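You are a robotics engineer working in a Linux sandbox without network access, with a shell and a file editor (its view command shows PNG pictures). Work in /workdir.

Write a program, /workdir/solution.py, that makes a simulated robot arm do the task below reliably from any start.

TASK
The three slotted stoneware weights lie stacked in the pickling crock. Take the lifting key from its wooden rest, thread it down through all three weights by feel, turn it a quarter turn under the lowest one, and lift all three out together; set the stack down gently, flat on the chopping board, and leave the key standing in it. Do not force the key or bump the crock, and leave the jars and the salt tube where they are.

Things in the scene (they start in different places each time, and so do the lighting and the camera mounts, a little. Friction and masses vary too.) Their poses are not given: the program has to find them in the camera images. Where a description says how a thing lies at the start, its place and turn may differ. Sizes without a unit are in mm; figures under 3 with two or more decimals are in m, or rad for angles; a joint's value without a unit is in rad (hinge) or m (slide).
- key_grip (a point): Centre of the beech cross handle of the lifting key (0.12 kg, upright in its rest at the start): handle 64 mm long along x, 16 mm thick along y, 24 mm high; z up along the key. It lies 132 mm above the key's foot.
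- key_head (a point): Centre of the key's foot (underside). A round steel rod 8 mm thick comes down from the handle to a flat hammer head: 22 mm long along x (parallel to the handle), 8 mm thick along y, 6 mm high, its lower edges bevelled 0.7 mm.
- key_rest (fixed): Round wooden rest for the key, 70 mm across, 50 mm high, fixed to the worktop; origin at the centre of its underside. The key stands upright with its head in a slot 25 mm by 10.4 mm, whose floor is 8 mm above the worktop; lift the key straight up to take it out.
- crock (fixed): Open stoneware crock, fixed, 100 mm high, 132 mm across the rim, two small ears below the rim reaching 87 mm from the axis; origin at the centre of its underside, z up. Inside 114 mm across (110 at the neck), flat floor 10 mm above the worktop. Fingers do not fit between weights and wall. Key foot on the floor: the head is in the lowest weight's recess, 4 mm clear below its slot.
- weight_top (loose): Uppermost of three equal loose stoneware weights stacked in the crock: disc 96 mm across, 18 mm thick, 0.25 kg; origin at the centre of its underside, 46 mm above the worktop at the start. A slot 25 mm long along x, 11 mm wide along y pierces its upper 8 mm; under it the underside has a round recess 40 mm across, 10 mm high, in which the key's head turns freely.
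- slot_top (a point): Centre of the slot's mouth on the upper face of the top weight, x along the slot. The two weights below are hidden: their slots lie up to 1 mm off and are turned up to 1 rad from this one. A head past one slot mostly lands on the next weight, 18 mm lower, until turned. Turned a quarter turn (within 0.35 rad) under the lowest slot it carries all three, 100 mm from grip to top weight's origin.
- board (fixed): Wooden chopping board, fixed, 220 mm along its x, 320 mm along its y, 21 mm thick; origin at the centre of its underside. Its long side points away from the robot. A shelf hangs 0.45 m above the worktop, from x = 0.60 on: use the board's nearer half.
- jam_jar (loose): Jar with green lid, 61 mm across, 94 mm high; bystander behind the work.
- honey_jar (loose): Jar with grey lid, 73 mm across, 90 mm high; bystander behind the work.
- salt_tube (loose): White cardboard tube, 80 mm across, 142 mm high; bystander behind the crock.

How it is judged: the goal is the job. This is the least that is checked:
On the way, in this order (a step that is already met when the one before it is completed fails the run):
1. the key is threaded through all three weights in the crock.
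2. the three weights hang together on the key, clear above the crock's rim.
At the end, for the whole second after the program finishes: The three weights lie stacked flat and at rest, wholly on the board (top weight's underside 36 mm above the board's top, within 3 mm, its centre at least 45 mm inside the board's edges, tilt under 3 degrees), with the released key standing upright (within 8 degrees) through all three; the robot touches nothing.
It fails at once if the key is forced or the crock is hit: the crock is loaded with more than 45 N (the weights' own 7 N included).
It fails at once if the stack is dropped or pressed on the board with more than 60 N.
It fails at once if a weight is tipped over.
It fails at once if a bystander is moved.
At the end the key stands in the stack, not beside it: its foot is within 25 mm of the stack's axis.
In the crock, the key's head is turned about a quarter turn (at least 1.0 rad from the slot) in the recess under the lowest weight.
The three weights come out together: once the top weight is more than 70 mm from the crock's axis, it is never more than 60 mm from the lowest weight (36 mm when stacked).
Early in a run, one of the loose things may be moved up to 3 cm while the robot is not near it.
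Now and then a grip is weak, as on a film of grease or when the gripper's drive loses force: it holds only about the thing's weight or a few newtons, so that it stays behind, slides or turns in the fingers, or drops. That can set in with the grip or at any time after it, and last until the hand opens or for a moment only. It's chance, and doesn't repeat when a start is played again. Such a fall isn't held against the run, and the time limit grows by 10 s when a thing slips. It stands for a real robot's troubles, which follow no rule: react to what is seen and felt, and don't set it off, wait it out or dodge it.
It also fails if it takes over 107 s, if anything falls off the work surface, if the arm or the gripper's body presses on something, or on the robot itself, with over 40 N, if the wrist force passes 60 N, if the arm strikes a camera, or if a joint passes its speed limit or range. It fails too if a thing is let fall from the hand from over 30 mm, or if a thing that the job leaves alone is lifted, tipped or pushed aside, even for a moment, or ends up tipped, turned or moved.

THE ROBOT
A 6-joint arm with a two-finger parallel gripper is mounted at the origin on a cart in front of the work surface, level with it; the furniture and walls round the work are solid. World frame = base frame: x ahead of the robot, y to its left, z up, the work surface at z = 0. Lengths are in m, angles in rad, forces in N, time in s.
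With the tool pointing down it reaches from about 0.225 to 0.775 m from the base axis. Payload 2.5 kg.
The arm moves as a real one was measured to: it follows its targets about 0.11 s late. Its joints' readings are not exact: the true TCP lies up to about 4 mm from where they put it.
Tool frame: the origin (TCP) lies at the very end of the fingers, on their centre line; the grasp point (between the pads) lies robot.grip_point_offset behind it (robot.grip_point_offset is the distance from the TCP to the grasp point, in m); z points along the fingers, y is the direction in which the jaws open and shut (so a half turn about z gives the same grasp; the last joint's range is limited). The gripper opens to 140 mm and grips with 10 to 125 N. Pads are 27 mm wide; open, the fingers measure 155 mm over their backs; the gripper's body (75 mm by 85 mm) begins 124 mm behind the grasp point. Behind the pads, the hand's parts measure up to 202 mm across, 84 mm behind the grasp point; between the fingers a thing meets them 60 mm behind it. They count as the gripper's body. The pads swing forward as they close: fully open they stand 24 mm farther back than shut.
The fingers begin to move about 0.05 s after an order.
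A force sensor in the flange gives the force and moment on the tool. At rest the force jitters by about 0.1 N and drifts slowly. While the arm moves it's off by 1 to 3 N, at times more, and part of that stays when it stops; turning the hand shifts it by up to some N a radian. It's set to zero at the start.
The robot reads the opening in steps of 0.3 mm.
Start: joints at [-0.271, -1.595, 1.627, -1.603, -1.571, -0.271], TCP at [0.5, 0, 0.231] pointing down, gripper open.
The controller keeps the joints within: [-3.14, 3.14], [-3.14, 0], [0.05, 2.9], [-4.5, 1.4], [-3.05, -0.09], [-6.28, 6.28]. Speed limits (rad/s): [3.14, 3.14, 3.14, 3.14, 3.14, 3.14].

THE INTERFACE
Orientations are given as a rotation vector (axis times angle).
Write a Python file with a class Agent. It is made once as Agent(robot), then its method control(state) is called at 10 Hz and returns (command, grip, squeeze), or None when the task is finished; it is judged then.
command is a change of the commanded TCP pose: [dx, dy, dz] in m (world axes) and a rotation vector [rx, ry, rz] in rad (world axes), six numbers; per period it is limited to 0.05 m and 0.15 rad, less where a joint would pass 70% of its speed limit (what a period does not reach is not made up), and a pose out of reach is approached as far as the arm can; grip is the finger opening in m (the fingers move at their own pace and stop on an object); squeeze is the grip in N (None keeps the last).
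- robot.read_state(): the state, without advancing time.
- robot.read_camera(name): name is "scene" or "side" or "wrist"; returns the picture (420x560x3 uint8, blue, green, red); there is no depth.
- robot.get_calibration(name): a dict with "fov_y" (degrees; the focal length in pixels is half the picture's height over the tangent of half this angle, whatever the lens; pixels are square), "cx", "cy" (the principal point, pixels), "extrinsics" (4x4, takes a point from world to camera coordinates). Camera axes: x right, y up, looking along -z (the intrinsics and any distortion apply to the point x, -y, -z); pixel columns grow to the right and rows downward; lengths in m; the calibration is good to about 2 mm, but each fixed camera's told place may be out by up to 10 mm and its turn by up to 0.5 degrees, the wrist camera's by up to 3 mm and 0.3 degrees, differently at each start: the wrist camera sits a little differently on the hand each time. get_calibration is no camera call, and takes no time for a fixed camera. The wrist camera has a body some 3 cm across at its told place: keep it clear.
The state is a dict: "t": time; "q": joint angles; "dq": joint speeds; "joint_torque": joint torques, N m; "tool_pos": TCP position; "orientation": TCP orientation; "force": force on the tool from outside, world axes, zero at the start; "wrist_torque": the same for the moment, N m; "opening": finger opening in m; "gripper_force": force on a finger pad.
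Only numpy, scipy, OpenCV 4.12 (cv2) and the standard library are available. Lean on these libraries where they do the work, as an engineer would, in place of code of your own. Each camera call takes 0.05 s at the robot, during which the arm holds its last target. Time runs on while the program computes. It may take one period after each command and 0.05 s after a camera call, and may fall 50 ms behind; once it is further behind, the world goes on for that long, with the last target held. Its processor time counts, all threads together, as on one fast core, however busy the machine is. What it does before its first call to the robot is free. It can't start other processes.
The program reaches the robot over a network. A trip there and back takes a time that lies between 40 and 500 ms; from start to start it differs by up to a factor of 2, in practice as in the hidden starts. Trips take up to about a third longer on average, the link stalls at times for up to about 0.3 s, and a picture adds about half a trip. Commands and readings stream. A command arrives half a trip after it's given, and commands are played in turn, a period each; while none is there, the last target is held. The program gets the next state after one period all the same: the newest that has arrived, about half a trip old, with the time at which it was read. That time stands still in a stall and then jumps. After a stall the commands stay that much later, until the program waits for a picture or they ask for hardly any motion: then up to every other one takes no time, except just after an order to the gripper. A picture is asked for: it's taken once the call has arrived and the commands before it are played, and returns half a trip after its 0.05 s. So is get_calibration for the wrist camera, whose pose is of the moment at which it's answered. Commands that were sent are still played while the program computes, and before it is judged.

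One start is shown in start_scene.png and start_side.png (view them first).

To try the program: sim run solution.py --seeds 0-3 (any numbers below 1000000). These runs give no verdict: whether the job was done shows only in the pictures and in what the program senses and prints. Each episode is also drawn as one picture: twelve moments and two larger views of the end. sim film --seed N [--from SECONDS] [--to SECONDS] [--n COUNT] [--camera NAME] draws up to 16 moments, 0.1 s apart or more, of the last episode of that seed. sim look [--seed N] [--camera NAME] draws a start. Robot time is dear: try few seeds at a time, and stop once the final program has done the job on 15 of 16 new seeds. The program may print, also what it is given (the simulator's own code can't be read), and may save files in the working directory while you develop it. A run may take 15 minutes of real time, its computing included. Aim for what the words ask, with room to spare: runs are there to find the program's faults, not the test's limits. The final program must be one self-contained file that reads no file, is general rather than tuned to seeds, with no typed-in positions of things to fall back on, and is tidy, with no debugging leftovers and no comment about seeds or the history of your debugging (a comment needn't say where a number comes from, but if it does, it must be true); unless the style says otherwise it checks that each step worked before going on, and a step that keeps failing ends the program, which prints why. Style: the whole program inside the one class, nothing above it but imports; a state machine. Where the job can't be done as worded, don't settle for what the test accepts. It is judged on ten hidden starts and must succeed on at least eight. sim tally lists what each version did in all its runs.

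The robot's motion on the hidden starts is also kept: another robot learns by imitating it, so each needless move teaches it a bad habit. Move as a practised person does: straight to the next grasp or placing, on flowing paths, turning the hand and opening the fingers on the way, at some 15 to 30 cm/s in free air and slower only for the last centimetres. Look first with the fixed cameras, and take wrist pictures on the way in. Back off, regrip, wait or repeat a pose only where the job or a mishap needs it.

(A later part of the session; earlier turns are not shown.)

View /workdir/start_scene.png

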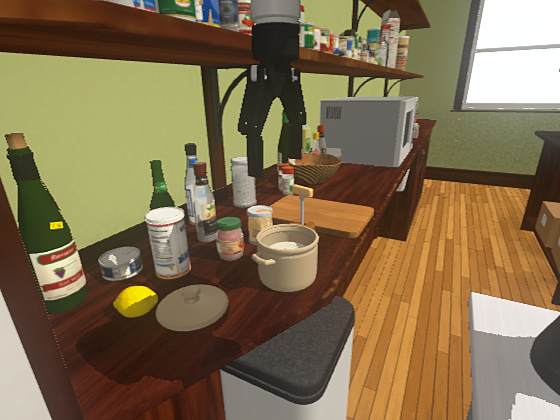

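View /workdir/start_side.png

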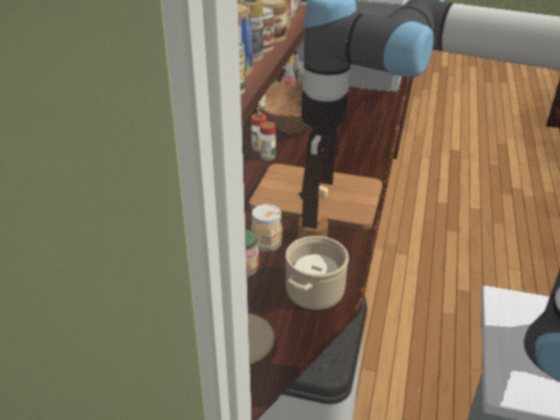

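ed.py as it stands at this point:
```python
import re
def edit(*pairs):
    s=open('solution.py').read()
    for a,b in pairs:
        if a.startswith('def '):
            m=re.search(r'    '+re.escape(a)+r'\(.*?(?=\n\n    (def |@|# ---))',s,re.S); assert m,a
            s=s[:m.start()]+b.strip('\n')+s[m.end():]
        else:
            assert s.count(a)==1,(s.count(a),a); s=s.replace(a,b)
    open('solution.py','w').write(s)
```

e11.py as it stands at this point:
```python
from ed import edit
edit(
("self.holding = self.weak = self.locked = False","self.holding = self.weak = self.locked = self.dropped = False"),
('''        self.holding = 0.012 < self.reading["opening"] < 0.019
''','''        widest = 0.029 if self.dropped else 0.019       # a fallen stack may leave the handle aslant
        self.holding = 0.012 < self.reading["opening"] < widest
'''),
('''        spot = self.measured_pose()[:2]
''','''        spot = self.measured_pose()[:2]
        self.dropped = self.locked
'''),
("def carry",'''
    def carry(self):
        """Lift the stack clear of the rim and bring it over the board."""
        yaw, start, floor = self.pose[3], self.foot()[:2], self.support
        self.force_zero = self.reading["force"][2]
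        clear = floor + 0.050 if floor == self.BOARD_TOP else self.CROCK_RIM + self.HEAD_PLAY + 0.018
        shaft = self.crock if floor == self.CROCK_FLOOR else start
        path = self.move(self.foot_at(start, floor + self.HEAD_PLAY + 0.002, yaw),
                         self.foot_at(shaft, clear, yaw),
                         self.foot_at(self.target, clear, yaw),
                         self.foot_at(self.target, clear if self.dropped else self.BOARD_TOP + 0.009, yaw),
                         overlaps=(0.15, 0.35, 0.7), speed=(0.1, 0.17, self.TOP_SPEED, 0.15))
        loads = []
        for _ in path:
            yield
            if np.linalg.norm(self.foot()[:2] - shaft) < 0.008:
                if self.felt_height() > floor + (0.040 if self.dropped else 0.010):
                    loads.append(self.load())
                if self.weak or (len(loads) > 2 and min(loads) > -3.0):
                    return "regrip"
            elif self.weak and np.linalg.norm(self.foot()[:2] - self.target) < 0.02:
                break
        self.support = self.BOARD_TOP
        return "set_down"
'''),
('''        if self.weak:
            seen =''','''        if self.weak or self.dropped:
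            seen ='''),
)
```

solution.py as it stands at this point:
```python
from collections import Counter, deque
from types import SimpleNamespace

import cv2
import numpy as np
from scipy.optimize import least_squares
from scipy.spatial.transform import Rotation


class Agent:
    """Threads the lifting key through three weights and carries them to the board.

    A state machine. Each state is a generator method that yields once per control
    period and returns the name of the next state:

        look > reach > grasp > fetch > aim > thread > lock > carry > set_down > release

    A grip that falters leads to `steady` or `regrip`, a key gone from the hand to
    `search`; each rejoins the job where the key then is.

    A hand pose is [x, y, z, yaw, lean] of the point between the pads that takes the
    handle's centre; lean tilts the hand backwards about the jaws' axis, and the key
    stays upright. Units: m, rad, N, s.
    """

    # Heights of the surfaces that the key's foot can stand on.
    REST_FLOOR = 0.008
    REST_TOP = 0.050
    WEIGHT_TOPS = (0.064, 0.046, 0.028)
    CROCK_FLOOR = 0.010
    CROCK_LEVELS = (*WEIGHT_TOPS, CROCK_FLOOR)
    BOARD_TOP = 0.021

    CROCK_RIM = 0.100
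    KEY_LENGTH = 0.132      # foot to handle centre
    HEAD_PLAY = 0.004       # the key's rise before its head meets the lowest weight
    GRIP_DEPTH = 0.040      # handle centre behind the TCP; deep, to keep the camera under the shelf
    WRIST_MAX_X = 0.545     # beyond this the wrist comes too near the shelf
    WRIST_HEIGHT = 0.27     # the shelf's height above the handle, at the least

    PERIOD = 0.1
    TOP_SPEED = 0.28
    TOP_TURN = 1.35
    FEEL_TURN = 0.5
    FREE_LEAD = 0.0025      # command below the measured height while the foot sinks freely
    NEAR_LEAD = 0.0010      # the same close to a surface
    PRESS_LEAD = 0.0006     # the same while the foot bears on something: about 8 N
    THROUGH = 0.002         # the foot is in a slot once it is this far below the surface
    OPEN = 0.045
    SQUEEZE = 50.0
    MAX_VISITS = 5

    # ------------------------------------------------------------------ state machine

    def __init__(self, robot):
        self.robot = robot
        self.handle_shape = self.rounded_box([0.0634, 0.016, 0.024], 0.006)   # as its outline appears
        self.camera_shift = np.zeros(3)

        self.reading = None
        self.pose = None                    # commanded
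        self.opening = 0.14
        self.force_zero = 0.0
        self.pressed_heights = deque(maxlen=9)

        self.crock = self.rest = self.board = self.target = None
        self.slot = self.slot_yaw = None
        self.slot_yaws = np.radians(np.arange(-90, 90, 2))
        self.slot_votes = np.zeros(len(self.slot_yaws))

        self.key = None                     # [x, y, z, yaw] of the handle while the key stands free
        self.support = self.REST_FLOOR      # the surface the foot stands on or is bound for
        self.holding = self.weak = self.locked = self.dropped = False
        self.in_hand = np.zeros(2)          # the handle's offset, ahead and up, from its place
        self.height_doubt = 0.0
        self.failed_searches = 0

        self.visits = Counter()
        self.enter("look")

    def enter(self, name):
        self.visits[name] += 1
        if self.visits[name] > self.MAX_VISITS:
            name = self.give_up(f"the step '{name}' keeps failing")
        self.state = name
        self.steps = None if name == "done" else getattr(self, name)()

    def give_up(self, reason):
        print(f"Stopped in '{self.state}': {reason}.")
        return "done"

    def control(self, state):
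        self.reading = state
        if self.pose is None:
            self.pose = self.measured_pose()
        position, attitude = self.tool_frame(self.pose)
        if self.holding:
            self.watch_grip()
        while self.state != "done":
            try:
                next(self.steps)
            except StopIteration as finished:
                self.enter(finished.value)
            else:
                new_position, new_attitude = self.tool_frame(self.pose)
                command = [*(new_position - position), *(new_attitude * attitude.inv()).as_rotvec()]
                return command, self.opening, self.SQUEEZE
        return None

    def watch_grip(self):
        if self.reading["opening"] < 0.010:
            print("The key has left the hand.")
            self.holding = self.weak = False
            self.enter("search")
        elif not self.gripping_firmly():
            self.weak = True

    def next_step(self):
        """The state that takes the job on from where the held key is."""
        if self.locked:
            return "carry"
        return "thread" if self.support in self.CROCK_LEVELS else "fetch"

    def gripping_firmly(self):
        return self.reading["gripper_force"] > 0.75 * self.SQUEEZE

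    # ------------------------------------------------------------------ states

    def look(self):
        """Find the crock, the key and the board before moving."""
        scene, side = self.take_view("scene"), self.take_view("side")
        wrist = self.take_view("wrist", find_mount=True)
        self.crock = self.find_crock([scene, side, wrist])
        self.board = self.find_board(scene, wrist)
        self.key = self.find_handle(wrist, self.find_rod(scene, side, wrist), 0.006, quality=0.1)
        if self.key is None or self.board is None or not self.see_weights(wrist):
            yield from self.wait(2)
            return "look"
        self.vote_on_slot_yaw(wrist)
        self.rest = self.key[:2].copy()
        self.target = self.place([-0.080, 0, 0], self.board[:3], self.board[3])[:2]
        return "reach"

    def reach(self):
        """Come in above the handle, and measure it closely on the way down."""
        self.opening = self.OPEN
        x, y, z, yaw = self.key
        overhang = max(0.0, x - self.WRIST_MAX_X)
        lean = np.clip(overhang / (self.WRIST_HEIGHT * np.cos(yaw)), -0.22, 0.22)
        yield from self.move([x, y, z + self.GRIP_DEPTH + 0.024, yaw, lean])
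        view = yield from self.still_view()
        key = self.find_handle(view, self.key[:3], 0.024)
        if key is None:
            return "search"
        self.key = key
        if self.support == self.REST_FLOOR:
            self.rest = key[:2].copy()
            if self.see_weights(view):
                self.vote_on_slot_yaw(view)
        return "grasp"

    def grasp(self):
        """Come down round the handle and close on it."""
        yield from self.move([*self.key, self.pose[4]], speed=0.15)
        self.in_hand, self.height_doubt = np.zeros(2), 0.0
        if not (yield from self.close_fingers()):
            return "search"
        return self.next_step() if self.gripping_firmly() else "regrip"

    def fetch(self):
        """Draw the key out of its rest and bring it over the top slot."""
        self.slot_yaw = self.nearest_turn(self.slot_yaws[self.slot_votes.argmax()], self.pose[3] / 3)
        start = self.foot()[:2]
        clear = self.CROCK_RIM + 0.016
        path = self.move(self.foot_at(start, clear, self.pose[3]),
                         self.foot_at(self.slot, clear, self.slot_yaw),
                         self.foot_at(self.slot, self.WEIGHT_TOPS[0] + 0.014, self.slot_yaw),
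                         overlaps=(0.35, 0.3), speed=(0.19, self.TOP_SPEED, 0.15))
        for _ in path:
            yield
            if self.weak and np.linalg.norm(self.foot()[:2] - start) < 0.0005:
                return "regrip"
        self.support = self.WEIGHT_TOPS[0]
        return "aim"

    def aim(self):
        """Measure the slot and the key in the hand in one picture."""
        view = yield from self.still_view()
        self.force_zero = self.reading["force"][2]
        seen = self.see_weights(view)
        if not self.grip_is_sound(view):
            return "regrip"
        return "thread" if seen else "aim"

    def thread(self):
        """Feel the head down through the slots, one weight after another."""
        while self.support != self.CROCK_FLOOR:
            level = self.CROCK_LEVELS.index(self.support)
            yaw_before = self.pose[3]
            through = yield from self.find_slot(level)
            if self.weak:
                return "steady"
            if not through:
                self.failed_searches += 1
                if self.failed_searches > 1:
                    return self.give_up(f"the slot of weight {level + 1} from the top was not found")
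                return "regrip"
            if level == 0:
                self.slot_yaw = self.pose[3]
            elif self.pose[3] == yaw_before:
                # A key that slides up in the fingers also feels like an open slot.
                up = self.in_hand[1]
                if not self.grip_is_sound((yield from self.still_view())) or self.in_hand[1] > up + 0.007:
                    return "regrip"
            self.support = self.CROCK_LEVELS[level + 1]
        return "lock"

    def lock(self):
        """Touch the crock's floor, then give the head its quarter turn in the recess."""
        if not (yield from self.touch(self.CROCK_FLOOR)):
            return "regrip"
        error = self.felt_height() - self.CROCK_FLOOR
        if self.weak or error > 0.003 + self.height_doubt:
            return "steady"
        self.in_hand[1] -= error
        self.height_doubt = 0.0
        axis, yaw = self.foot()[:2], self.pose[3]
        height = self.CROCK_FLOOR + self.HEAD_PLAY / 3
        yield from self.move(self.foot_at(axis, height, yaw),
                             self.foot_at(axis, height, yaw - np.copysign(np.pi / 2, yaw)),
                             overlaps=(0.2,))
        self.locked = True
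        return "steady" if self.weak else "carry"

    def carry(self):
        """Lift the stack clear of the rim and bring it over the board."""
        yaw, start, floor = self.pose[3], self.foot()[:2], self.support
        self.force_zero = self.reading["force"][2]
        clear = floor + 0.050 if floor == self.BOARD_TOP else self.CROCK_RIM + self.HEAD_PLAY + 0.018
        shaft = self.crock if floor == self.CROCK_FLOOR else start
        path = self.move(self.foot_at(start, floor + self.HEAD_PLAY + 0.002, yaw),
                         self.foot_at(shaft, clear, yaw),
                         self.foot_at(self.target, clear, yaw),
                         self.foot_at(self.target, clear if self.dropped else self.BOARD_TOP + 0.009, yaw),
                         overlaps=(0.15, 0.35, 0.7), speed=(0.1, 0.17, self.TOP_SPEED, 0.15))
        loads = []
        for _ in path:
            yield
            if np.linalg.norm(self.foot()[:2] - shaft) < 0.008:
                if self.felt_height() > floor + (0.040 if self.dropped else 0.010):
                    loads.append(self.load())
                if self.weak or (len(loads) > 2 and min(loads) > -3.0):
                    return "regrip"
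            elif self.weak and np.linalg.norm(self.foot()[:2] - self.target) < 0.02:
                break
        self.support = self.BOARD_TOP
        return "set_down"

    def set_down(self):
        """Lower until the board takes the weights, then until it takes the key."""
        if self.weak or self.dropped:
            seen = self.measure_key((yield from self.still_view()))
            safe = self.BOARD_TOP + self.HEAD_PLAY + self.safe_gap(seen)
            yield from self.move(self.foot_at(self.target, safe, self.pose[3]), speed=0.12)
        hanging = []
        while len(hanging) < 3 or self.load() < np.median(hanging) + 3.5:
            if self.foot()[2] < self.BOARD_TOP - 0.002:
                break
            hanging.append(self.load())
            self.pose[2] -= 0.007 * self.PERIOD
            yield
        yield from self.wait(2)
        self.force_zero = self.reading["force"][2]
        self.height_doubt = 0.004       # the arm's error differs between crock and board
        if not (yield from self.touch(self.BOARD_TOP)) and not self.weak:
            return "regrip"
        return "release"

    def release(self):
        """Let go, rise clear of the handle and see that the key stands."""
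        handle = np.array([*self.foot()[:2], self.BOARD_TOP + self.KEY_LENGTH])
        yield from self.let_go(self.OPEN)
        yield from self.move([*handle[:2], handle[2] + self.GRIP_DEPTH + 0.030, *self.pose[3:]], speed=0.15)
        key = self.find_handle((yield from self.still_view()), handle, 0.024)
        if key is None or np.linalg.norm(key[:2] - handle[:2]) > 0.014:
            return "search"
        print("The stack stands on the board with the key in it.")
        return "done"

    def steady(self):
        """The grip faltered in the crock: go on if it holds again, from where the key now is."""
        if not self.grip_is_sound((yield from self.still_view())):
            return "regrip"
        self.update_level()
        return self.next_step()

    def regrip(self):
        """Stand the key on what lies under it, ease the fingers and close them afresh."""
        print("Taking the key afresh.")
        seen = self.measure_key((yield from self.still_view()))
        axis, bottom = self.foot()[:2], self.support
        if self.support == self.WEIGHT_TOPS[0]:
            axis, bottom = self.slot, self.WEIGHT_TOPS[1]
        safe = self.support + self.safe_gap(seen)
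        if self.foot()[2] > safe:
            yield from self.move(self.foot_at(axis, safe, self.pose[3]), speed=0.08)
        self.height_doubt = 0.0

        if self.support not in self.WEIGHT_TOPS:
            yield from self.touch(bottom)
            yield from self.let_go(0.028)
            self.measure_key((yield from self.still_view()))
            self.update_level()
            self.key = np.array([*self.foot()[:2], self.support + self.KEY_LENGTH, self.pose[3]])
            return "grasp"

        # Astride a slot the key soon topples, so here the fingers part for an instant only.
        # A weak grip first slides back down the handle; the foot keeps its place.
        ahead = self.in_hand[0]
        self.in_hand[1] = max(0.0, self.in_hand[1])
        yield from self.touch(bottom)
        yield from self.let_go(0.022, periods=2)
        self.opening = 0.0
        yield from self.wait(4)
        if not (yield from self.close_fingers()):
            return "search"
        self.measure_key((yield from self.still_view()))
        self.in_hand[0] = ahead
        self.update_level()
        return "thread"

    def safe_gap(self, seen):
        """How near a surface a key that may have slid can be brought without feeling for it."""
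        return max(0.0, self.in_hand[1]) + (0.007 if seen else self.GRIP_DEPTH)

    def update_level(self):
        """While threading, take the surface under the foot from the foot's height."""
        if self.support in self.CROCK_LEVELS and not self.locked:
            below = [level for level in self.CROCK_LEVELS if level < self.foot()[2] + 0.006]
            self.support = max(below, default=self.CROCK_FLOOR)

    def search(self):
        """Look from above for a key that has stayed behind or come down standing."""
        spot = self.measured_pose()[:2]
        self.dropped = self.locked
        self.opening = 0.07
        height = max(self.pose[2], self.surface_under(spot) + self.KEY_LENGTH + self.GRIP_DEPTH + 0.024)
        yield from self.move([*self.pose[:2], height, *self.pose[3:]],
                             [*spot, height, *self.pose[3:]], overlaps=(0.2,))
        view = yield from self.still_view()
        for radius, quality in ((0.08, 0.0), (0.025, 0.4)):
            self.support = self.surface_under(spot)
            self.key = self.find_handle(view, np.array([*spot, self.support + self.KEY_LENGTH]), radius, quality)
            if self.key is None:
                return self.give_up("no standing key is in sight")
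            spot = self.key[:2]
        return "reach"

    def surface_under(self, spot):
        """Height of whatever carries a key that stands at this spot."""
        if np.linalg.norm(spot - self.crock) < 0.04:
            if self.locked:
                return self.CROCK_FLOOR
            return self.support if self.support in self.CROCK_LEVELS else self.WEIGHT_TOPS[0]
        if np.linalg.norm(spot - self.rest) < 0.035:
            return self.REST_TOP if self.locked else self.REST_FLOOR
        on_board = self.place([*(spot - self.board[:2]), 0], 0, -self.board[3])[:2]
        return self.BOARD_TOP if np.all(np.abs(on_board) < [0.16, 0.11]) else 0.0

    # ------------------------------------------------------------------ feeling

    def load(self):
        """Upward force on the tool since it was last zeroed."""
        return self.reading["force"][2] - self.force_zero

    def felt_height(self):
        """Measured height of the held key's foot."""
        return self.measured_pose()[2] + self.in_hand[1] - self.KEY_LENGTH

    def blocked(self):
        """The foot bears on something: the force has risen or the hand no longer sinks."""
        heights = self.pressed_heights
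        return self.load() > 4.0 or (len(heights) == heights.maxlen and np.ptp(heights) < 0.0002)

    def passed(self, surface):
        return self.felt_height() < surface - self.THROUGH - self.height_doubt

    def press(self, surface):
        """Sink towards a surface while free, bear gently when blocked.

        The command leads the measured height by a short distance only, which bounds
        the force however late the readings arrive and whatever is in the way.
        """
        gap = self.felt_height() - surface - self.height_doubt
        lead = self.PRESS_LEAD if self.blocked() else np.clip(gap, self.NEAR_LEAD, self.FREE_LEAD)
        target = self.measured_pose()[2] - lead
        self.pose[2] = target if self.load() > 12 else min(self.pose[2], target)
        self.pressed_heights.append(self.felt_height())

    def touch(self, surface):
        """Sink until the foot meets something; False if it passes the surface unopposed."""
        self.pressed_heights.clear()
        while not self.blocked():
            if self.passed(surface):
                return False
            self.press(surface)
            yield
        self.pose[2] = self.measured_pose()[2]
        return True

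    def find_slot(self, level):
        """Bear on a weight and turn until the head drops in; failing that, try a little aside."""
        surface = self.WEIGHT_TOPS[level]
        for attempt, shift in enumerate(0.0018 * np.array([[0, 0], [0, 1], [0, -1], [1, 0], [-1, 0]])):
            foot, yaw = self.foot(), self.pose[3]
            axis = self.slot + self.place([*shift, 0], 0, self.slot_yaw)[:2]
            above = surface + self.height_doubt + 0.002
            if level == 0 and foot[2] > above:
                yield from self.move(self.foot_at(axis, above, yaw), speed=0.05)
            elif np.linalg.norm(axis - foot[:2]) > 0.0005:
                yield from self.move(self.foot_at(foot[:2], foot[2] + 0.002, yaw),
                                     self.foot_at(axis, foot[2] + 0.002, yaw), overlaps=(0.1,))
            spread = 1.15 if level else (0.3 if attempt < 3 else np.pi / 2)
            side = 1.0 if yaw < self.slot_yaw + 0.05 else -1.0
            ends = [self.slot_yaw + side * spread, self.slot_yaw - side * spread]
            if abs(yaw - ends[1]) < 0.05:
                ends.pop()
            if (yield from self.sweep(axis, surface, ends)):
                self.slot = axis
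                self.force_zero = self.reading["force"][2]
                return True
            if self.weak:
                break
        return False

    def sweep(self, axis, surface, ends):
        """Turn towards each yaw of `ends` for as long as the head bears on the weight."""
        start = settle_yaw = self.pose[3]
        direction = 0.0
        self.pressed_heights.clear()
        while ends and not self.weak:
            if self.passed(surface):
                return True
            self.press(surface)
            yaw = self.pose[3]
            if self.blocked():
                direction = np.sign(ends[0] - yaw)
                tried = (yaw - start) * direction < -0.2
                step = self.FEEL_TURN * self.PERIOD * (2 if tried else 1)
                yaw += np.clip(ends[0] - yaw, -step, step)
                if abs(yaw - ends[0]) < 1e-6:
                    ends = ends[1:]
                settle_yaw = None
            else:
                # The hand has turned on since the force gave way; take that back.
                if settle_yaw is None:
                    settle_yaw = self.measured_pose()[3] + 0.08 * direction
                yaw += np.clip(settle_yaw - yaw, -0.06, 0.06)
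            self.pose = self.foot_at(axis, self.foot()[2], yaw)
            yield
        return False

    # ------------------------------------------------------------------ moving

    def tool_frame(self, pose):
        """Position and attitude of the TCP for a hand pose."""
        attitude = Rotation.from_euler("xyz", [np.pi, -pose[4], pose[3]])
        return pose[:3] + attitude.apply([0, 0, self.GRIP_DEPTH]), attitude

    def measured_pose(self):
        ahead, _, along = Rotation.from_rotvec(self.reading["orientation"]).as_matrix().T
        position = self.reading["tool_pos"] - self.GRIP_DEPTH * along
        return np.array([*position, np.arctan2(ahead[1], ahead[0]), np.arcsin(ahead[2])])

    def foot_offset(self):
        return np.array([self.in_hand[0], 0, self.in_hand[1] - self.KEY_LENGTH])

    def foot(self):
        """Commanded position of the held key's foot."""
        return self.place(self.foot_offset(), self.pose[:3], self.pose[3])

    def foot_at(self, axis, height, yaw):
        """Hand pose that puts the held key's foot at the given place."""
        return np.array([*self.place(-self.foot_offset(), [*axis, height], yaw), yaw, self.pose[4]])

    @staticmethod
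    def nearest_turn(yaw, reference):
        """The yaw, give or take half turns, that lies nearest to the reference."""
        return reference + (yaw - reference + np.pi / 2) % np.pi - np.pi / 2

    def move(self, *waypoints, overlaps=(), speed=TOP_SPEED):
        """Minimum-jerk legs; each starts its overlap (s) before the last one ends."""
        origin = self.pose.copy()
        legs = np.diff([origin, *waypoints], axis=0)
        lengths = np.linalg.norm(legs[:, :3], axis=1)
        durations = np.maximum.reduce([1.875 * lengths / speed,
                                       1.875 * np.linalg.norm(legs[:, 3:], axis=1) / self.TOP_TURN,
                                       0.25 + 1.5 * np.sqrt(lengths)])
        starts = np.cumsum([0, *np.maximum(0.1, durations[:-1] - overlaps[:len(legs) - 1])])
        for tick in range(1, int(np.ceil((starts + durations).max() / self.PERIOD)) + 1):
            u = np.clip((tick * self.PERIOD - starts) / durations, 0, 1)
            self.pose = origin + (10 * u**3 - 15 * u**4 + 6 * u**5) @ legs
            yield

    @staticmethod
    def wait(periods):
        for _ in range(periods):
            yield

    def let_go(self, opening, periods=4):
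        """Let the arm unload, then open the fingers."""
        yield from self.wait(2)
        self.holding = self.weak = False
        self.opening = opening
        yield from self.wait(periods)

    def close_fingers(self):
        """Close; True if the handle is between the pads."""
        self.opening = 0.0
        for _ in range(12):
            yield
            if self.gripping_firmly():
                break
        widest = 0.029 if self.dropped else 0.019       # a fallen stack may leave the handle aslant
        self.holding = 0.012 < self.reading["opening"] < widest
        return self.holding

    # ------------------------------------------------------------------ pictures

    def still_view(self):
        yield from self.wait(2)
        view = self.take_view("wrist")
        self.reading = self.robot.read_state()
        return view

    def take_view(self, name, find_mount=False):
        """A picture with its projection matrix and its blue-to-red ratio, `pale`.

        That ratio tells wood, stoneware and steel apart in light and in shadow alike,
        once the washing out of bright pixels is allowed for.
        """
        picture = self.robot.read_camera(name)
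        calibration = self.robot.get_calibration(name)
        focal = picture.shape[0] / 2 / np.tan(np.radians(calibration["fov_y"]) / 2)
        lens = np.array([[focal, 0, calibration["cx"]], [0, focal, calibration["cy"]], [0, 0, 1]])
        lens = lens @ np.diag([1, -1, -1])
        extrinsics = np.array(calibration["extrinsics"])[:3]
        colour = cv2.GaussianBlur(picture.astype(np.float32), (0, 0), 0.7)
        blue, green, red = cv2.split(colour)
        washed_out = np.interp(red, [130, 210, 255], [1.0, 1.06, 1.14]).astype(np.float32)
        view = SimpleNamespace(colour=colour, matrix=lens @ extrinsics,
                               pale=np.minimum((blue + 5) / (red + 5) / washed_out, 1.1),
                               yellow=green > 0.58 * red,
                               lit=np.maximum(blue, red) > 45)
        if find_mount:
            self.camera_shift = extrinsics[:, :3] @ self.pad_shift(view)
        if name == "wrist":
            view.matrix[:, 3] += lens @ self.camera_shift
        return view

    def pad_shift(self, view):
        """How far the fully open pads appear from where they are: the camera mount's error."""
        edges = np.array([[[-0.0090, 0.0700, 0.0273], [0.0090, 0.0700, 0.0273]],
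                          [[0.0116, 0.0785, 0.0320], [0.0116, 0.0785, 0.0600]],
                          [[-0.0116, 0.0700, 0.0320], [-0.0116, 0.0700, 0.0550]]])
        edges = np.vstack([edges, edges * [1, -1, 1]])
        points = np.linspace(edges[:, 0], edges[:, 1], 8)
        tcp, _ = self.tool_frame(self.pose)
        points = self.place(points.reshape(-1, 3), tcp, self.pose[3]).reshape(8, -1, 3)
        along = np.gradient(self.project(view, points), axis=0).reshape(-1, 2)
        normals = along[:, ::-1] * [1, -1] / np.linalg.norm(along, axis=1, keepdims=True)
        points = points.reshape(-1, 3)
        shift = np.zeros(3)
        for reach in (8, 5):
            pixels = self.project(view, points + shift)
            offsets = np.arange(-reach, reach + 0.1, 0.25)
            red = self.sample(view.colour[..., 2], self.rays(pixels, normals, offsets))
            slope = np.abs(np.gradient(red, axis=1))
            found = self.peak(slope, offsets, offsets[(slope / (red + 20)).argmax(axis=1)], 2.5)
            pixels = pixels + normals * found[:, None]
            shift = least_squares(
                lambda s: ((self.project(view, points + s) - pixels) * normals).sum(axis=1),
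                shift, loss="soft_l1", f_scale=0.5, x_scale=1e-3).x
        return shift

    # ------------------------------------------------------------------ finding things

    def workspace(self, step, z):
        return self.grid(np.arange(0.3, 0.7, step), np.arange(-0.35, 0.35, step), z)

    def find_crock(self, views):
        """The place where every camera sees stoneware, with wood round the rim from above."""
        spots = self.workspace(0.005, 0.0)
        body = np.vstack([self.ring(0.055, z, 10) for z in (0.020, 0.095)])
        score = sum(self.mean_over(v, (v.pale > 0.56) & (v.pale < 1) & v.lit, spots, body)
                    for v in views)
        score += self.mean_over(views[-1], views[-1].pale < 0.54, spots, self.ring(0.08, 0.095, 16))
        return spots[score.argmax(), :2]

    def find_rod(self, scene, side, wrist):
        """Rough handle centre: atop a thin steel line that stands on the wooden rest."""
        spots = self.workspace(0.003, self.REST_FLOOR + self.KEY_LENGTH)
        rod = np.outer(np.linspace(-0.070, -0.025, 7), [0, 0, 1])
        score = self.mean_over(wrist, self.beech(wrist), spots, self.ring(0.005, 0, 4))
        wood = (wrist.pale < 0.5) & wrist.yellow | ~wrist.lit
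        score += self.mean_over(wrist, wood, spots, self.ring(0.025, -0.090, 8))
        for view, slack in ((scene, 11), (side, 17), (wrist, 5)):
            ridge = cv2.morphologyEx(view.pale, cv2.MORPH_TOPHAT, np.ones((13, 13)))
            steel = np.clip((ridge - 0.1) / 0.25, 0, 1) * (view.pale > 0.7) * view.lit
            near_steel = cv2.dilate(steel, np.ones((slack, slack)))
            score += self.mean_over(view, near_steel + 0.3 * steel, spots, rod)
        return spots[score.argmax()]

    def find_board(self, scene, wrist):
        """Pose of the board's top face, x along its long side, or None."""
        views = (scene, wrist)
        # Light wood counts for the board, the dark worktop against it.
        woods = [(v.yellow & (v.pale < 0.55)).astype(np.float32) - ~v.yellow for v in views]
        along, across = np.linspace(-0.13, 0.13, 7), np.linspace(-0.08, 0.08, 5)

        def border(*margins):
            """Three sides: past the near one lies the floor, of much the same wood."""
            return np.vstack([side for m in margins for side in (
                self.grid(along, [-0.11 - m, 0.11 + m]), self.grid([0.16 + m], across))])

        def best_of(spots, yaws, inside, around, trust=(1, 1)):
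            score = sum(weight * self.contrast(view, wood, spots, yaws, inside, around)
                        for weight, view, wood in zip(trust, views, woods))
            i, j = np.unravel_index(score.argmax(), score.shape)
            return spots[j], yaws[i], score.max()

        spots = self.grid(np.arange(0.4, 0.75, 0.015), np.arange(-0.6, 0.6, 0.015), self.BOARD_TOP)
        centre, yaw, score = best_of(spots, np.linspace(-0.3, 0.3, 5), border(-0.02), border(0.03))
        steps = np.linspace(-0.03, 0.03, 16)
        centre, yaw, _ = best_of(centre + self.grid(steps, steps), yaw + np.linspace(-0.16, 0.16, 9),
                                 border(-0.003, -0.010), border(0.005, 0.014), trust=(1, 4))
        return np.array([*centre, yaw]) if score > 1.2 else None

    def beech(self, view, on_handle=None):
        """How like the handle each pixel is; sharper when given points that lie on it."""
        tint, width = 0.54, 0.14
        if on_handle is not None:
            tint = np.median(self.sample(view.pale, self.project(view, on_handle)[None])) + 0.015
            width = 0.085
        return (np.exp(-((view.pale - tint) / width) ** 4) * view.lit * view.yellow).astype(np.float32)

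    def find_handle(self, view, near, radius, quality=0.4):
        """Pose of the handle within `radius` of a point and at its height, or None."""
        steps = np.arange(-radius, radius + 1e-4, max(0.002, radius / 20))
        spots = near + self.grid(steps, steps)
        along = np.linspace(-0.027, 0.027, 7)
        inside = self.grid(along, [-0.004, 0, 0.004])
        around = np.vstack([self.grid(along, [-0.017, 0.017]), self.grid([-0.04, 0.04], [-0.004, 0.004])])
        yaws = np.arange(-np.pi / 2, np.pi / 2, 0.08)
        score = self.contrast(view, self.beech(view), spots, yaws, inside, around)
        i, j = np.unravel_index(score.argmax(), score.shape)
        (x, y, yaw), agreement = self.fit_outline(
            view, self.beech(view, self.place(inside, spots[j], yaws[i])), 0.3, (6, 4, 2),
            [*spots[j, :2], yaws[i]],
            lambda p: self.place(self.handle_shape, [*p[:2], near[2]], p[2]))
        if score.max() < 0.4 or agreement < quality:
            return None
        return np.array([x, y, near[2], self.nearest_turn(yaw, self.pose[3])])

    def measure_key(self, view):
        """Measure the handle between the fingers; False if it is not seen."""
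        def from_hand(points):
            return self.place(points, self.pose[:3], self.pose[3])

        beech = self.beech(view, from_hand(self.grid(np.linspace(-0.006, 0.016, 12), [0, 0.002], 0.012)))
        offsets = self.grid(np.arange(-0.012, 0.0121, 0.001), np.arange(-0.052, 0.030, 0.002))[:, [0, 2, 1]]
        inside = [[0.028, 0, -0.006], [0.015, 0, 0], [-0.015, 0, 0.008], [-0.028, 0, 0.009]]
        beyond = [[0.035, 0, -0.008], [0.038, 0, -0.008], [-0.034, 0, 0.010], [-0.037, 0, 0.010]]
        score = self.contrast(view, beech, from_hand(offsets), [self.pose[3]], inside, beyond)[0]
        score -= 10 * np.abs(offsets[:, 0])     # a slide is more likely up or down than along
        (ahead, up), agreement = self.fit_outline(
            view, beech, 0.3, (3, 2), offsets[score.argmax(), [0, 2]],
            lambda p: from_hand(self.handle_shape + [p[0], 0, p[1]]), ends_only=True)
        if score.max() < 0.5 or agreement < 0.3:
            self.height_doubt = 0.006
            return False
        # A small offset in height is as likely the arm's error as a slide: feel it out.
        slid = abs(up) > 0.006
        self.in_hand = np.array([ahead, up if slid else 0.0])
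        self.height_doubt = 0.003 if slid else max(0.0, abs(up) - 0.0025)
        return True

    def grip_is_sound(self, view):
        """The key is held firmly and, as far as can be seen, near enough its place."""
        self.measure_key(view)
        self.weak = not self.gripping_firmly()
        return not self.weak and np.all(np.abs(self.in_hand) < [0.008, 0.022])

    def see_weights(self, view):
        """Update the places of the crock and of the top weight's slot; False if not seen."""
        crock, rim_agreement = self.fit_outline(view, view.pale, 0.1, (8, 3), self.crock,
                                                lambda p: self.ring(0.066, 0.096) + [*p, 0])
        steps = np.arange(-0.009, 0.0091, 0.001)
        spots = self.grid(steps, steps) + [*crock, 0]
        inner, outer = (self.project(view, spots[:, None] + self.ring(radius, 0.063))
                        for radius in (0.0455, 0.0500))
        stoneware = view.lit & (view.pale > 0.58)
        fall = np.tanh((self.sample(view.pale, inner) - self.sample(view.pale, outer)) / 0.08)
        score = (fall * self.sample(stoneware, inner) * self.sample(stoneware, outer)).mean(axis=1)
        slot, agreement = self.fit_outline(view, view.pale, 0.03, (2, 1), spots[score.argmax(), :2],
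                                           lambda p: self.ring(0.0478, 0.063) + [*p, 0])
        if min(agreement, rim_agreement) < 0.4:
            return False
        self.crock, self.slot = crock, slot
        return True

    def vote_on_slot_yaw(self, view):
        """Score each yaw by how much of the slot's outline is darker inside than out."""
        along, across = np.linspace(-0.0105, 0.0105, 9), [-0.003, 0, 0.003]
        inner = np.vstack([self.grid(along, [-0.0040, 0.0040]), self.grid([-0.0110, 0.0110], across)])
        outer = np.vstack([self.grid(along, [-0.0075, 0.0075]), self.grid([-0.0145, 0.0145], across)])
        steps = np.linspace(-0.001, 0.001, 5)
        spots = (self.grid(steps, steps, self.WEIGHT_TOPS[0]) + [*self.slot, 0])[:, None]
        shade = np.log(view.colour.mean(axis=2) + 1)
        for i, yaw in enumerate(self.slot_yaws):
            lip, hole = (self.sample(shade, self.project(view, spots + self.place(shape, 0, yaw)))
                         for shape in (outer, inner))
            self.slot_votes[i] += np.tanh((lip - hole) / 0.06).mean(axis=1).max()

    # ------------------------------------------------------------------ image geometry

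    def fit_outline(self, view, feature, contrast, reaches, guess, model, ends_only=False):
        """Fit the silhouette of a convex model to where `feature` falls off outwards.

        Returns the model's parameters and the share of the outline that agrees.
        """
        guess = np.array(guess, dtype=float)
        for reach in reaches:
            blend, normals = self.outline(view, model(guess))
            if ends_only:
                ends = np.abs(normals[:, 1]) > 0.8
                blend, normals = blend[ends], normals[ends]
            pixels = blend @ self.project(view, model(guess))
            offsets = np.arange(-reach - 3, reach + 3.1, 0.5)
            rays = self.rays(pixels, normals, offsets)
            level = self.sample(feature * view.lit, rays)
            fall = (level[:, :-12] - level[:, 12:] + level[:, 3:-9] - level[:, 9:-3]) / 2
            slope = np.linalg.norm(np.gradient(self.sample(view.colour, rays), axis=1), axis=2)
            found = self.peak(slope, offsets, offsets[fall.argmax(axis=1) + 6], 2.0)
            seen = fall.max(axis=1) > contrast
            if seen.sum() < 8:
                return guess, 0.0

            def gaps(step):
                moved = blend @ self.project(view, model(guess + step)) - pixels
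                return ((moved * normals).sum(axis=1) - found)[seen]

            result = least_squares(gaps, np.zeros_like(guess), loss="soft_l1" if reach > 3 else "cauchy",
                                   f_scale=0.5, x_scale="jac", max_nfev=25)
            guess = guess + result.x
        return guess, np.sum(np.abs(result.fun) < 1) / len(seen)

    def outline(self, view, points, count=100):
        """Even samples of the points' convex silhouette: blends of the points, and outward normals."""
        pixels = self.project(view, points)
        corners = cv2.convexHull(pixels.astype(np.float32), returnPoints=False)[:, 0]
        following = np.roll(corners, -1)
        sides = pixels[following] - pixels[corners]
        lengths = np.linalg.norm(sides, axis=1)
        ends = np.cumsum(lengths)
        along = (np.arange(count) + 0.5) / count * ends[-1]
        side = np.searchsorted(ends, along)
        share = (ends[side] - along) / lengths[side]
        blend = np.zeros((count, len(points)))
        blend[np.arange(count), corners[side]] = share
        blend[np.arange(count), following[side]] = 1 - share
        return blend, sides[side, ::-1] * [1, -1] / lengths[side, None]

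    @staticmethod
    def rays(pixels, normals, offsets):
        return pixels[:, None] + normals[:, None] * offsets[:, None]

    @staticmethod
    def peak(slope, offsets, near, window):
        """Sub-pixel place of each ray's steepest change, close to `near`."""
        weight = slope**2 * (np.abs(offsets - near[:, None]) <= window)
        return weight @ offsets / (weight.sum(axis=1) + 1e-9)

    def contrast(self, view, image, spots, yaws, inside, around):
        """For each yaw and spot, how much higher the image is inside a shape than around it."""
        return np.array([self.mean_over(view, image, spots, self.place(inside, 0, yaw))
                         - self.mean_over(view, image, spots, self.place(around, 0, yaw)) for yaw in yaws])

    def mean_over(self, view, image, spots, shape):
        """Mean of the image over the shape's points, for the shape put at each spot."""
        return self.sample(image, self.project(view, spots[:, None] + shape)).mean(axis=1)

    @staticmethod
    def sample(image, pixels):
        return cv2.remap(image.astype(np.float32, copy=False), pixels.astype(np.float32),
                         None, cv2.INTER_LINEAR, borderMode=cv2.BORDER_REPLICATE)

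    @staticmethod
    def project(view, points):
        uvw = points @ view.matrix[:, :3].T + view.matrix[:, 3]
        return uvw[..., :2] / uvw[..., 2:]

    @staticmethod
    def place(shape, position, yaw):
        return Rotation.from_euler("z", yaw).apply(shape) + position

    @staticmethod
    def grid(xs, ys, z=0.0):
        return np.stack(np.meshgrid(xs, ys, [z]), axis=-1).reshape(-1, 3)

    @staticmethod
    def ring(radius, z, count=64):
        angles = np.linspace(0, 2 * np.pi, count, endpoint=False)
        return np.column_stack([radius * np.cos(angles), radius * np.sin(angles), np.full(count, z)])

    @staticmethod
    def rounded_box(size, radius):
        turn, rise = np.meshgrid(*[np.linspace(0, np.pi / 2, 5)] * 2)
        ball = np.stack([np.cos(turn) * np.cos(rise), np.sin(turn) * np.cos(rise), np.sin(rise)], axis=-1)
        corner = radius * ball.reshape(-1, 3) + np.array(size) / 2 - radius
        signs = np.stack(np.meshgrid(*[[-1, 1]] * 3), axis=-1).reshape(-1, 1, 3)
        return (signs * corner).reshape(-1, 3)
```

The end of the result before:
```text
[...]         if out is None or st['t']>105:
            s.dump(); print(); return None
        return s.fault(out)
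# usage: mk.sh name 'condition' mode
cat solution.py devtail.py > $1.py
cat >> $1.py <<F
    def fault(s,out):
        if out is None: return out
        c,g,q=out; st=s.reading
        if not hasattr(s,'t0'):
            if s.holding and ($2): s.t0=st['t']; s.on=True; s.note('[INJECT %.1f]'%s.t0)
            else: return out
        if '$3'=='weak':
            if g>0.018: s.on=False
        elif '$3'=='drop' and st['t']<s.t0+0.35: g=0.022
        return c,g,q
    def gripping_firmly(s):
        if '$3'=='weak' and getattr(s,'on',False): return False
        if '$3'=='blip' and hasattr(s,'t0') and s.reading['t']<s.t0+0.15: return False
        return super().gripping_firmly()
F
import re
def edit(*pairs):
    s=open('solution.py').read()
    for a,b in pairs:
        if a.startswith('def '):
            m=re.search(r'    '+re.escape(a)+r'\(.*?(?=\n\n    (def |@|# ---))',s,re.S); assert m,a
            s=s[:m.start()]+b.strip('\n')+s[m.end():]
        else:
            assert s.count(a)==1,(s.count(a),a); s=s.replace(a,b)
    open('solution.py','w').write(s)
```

```bash
cd /workdir && python3 - <<'E'
from ed import edit
edit(
('''        # A small offset in height is as likely the arm's error as a slide: feel it out.
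        slid = abs(up) > 0.006
''','''        # Under a grip that never faltered, a small offset in height is the arm's own error.
        slid = abs(up) > (0.002 if self.faltered else 0.006)
'''),
('self.holding = self.weak = self.locked = self.dropped = False\n','''self.holding = self.locked = self.dropped = False
        self.weak = False                   # the grip has faltered and is yet to be checked
        self.faltered = False               # the key may have slid since it was grasped
'''),
('''            self.weak = True
''','''            self.weak = self.faltered = True
'''),
('self.in_hand, self.height_doubt = np.zeros(2), 0.0','self.in_hand, self.height_doubt, self.faltered = np.zeros(2), 0.0, False'),
('''        widest = 0.029 if self.dropped else 0.019       # a fallen stack may leave the handle aslant
        self.holding = 0.012 < self.reading["opening"] < widest
''','''        self.holding = 0.012 < self.reading["opening"] < 0.019
'''),
('''from where the key now is."""
''','''from where the key now is."""
        self.pose[2] = max(self.pose[2], self.measured_pose()[2])
'''),
)
E
cat solution.py devtail.py > dev.py; sim run dev.py --seeds 100-103
```

```text
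seed 100: ran (31.32 s, 0.4 s of it while the program computed)
  peaks (forces smoothed over 0.04 s; joint_speed as a share of its limit): {'wrist_N': 10.65, 'joint_speed': 0.42}
  printed:
    reach@0.0 grasp@3.0 r_491_201 fetch@4.4 aim@6.4 [hand 0.2 0.0 d0.0 True] thread@7.0 [L0 -0.17 @8.7] [L1 0.39 @12.7] [L2 -0.36 @17.2] lock@17.2 carry@21.9 set_down@25.5 release@27.8 The stack stands on the board with the key in it.
    done@29.9 
seed 101: ran (32.42 s, 0.52 s of it while the program computed)
  peaks (forces smoothed over 0.04 s; joint_speed as a share of its limit): {'wrist_N': 12.49, 'joint_speed': 0.42}
  printed:
    reach@0.0 grasp@3.4 r_478_196 fetch@4.8 aim@6.9 [hand 1.2 0.0 d0.0 True] thread@7.6 [L0 0.03 @9.7] [L1 0.46 @14.0] [L2 0.38 @17.6] lock@17.6 carry@22.6 set_down@26.4 release@28.8 The stack stands on the board with the key in it.
    done@31.0 
seed 102: ran (35.97 s, 0.53 s of it while the program computed)
  peaks (forces smoothed over 0.04 s; joint_speed as a share of its limit): {'wrist_N': 12.67, 'joint_speed': 0.42}
  printed:
    reach@0.0 grasp@3.6 r_455_202 fetch@5.1 aim@7.3 [hand -0.5 0.0 d0.0 True] thread@8.0 [L0 0.03 @10.0] [L1 0.65 @14.9] [L2 -0.27 @20.6] lock@20.6 carry@25.8 set_down@29.8 release@32.2 The stack stands on the board with the key in it.
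    done@34.5 
seed 103: ran (31.82 s, 0.56 s of it while the program computed)
  peaks (forces smoothed over 0.04 s; joint_speed as a share of its limit): {'wrist_N': 9.94, 'joint_speed': 0.42}
  printed:
    reach@0.0 grasp@3.4 r_524_169 fetch@4.7 aim@6.5 [hand -0.3 0.0 d0.0 True] thread@7.2 [L0 0.70 @9.1] [L1 1.04 @13.1] [L2 1.04 @16.4] [hand -0.2 0.0 d0.0 True] lock@17.1 carry@22.0 set_down@25.7 release@28.1 The stack stands on the board with the key in it.
    done@30.4 
seed 100 drawn, picture: /workdir/pics/film_61_100.png
seed 101 drawn, picture: /workdir/pics/film_61_101.png
seed 102 drawn, picture: /workdir/pics/film_61_102.png
seed 103 drawn, picture: /workdir/pics/film_61_103.png
4 run
```

```bash
cd /workdir && python3 - <<'E'
from ed import edit
edit(
('''        self.holding = self.locked = self.dropped = False
''','''        self.holding = False
        self.locked = False                 # the head is turned under the lowest weight
        self.dropped = False                # the stack has left the hand and may have fanned out
'''),
('''        self.height_doubt = 0.0
        self.failed''','''        self.height_doubt = 0.0             # how far the foot may be from its reckoned height
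        self.failed'''),
)
import ast,re
s=open('solution.py').read(); t=ast.parse(s)
c=[n for n in t.body if isinstance(n,ast.ClassDef)][0]
for n in c.body:
    nm=n.name if isinstance(n,ast.FunctionDef) else n.targets[0].id if isinstance(n,ast.Assign) else None
    if nm and len(re.findall(r'\b'+nm+r'\b',s))<2: print('unused',nm)
for a in set(re.findall(r'self\.(\w+)',s)):
    if len(re.findall(r'\b'+a+r'\b',s))<2: print('once',a)
print(max(map(len,s.splitlines())))
E
sim run solution.py --seeds 200-203
```

View /workdir/pics/film_61_102.png

```text
unused __init__
113
seed 200: ran (32.02 s, 0.49 s of it while the program computed)
  peaks (forces smoothed over 0.04 s; joint_speed as a share of its limit): {'wrist_N': 13.5, 'joint_speed': 0.53}
  printed:
    The stack stands on the board with the key in it.
seed 201: ran (33.07 s, 0.39 s of it while the program computed)
  peaks (forces smoothed over 0.04 s; joint_speed as a share of its limit): {'wrist_N': 9.54, 'joint_speed': 0.42}
  printed:
    The stack stands on the board with the key in it.
seed 202: ran (32.52 s, 0.47 s of it while the program computed)
  peaks (forces smoothed over 0.04 s; joint_speed as a share of its limit): {'wrist_N': 10.62, 'joint_speed': 0.42}
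  printed:
    The stack stands on the board with the key in it.
seed 203: ran (34.91 s, 0.47 s of it while the program computed)
  peaks (forces smoothed over 0.04 s; joint_speed as a share of its limit): {'wrist_N': 13.2, 'joint_speed': 0.56}
  printed:
    The stack stands on the board with the key in it.
seed 200 drawn, picture: /workdir/pics/film_65_200.png
seed 201 drawn, picture: /workdir/pics/film_65_201.png
seed 202 drawn, picture: /workdir/pics/film_65_202.png
seed 203 drawn, picture: /workdir/pics/film_65_203.png
4 run
```

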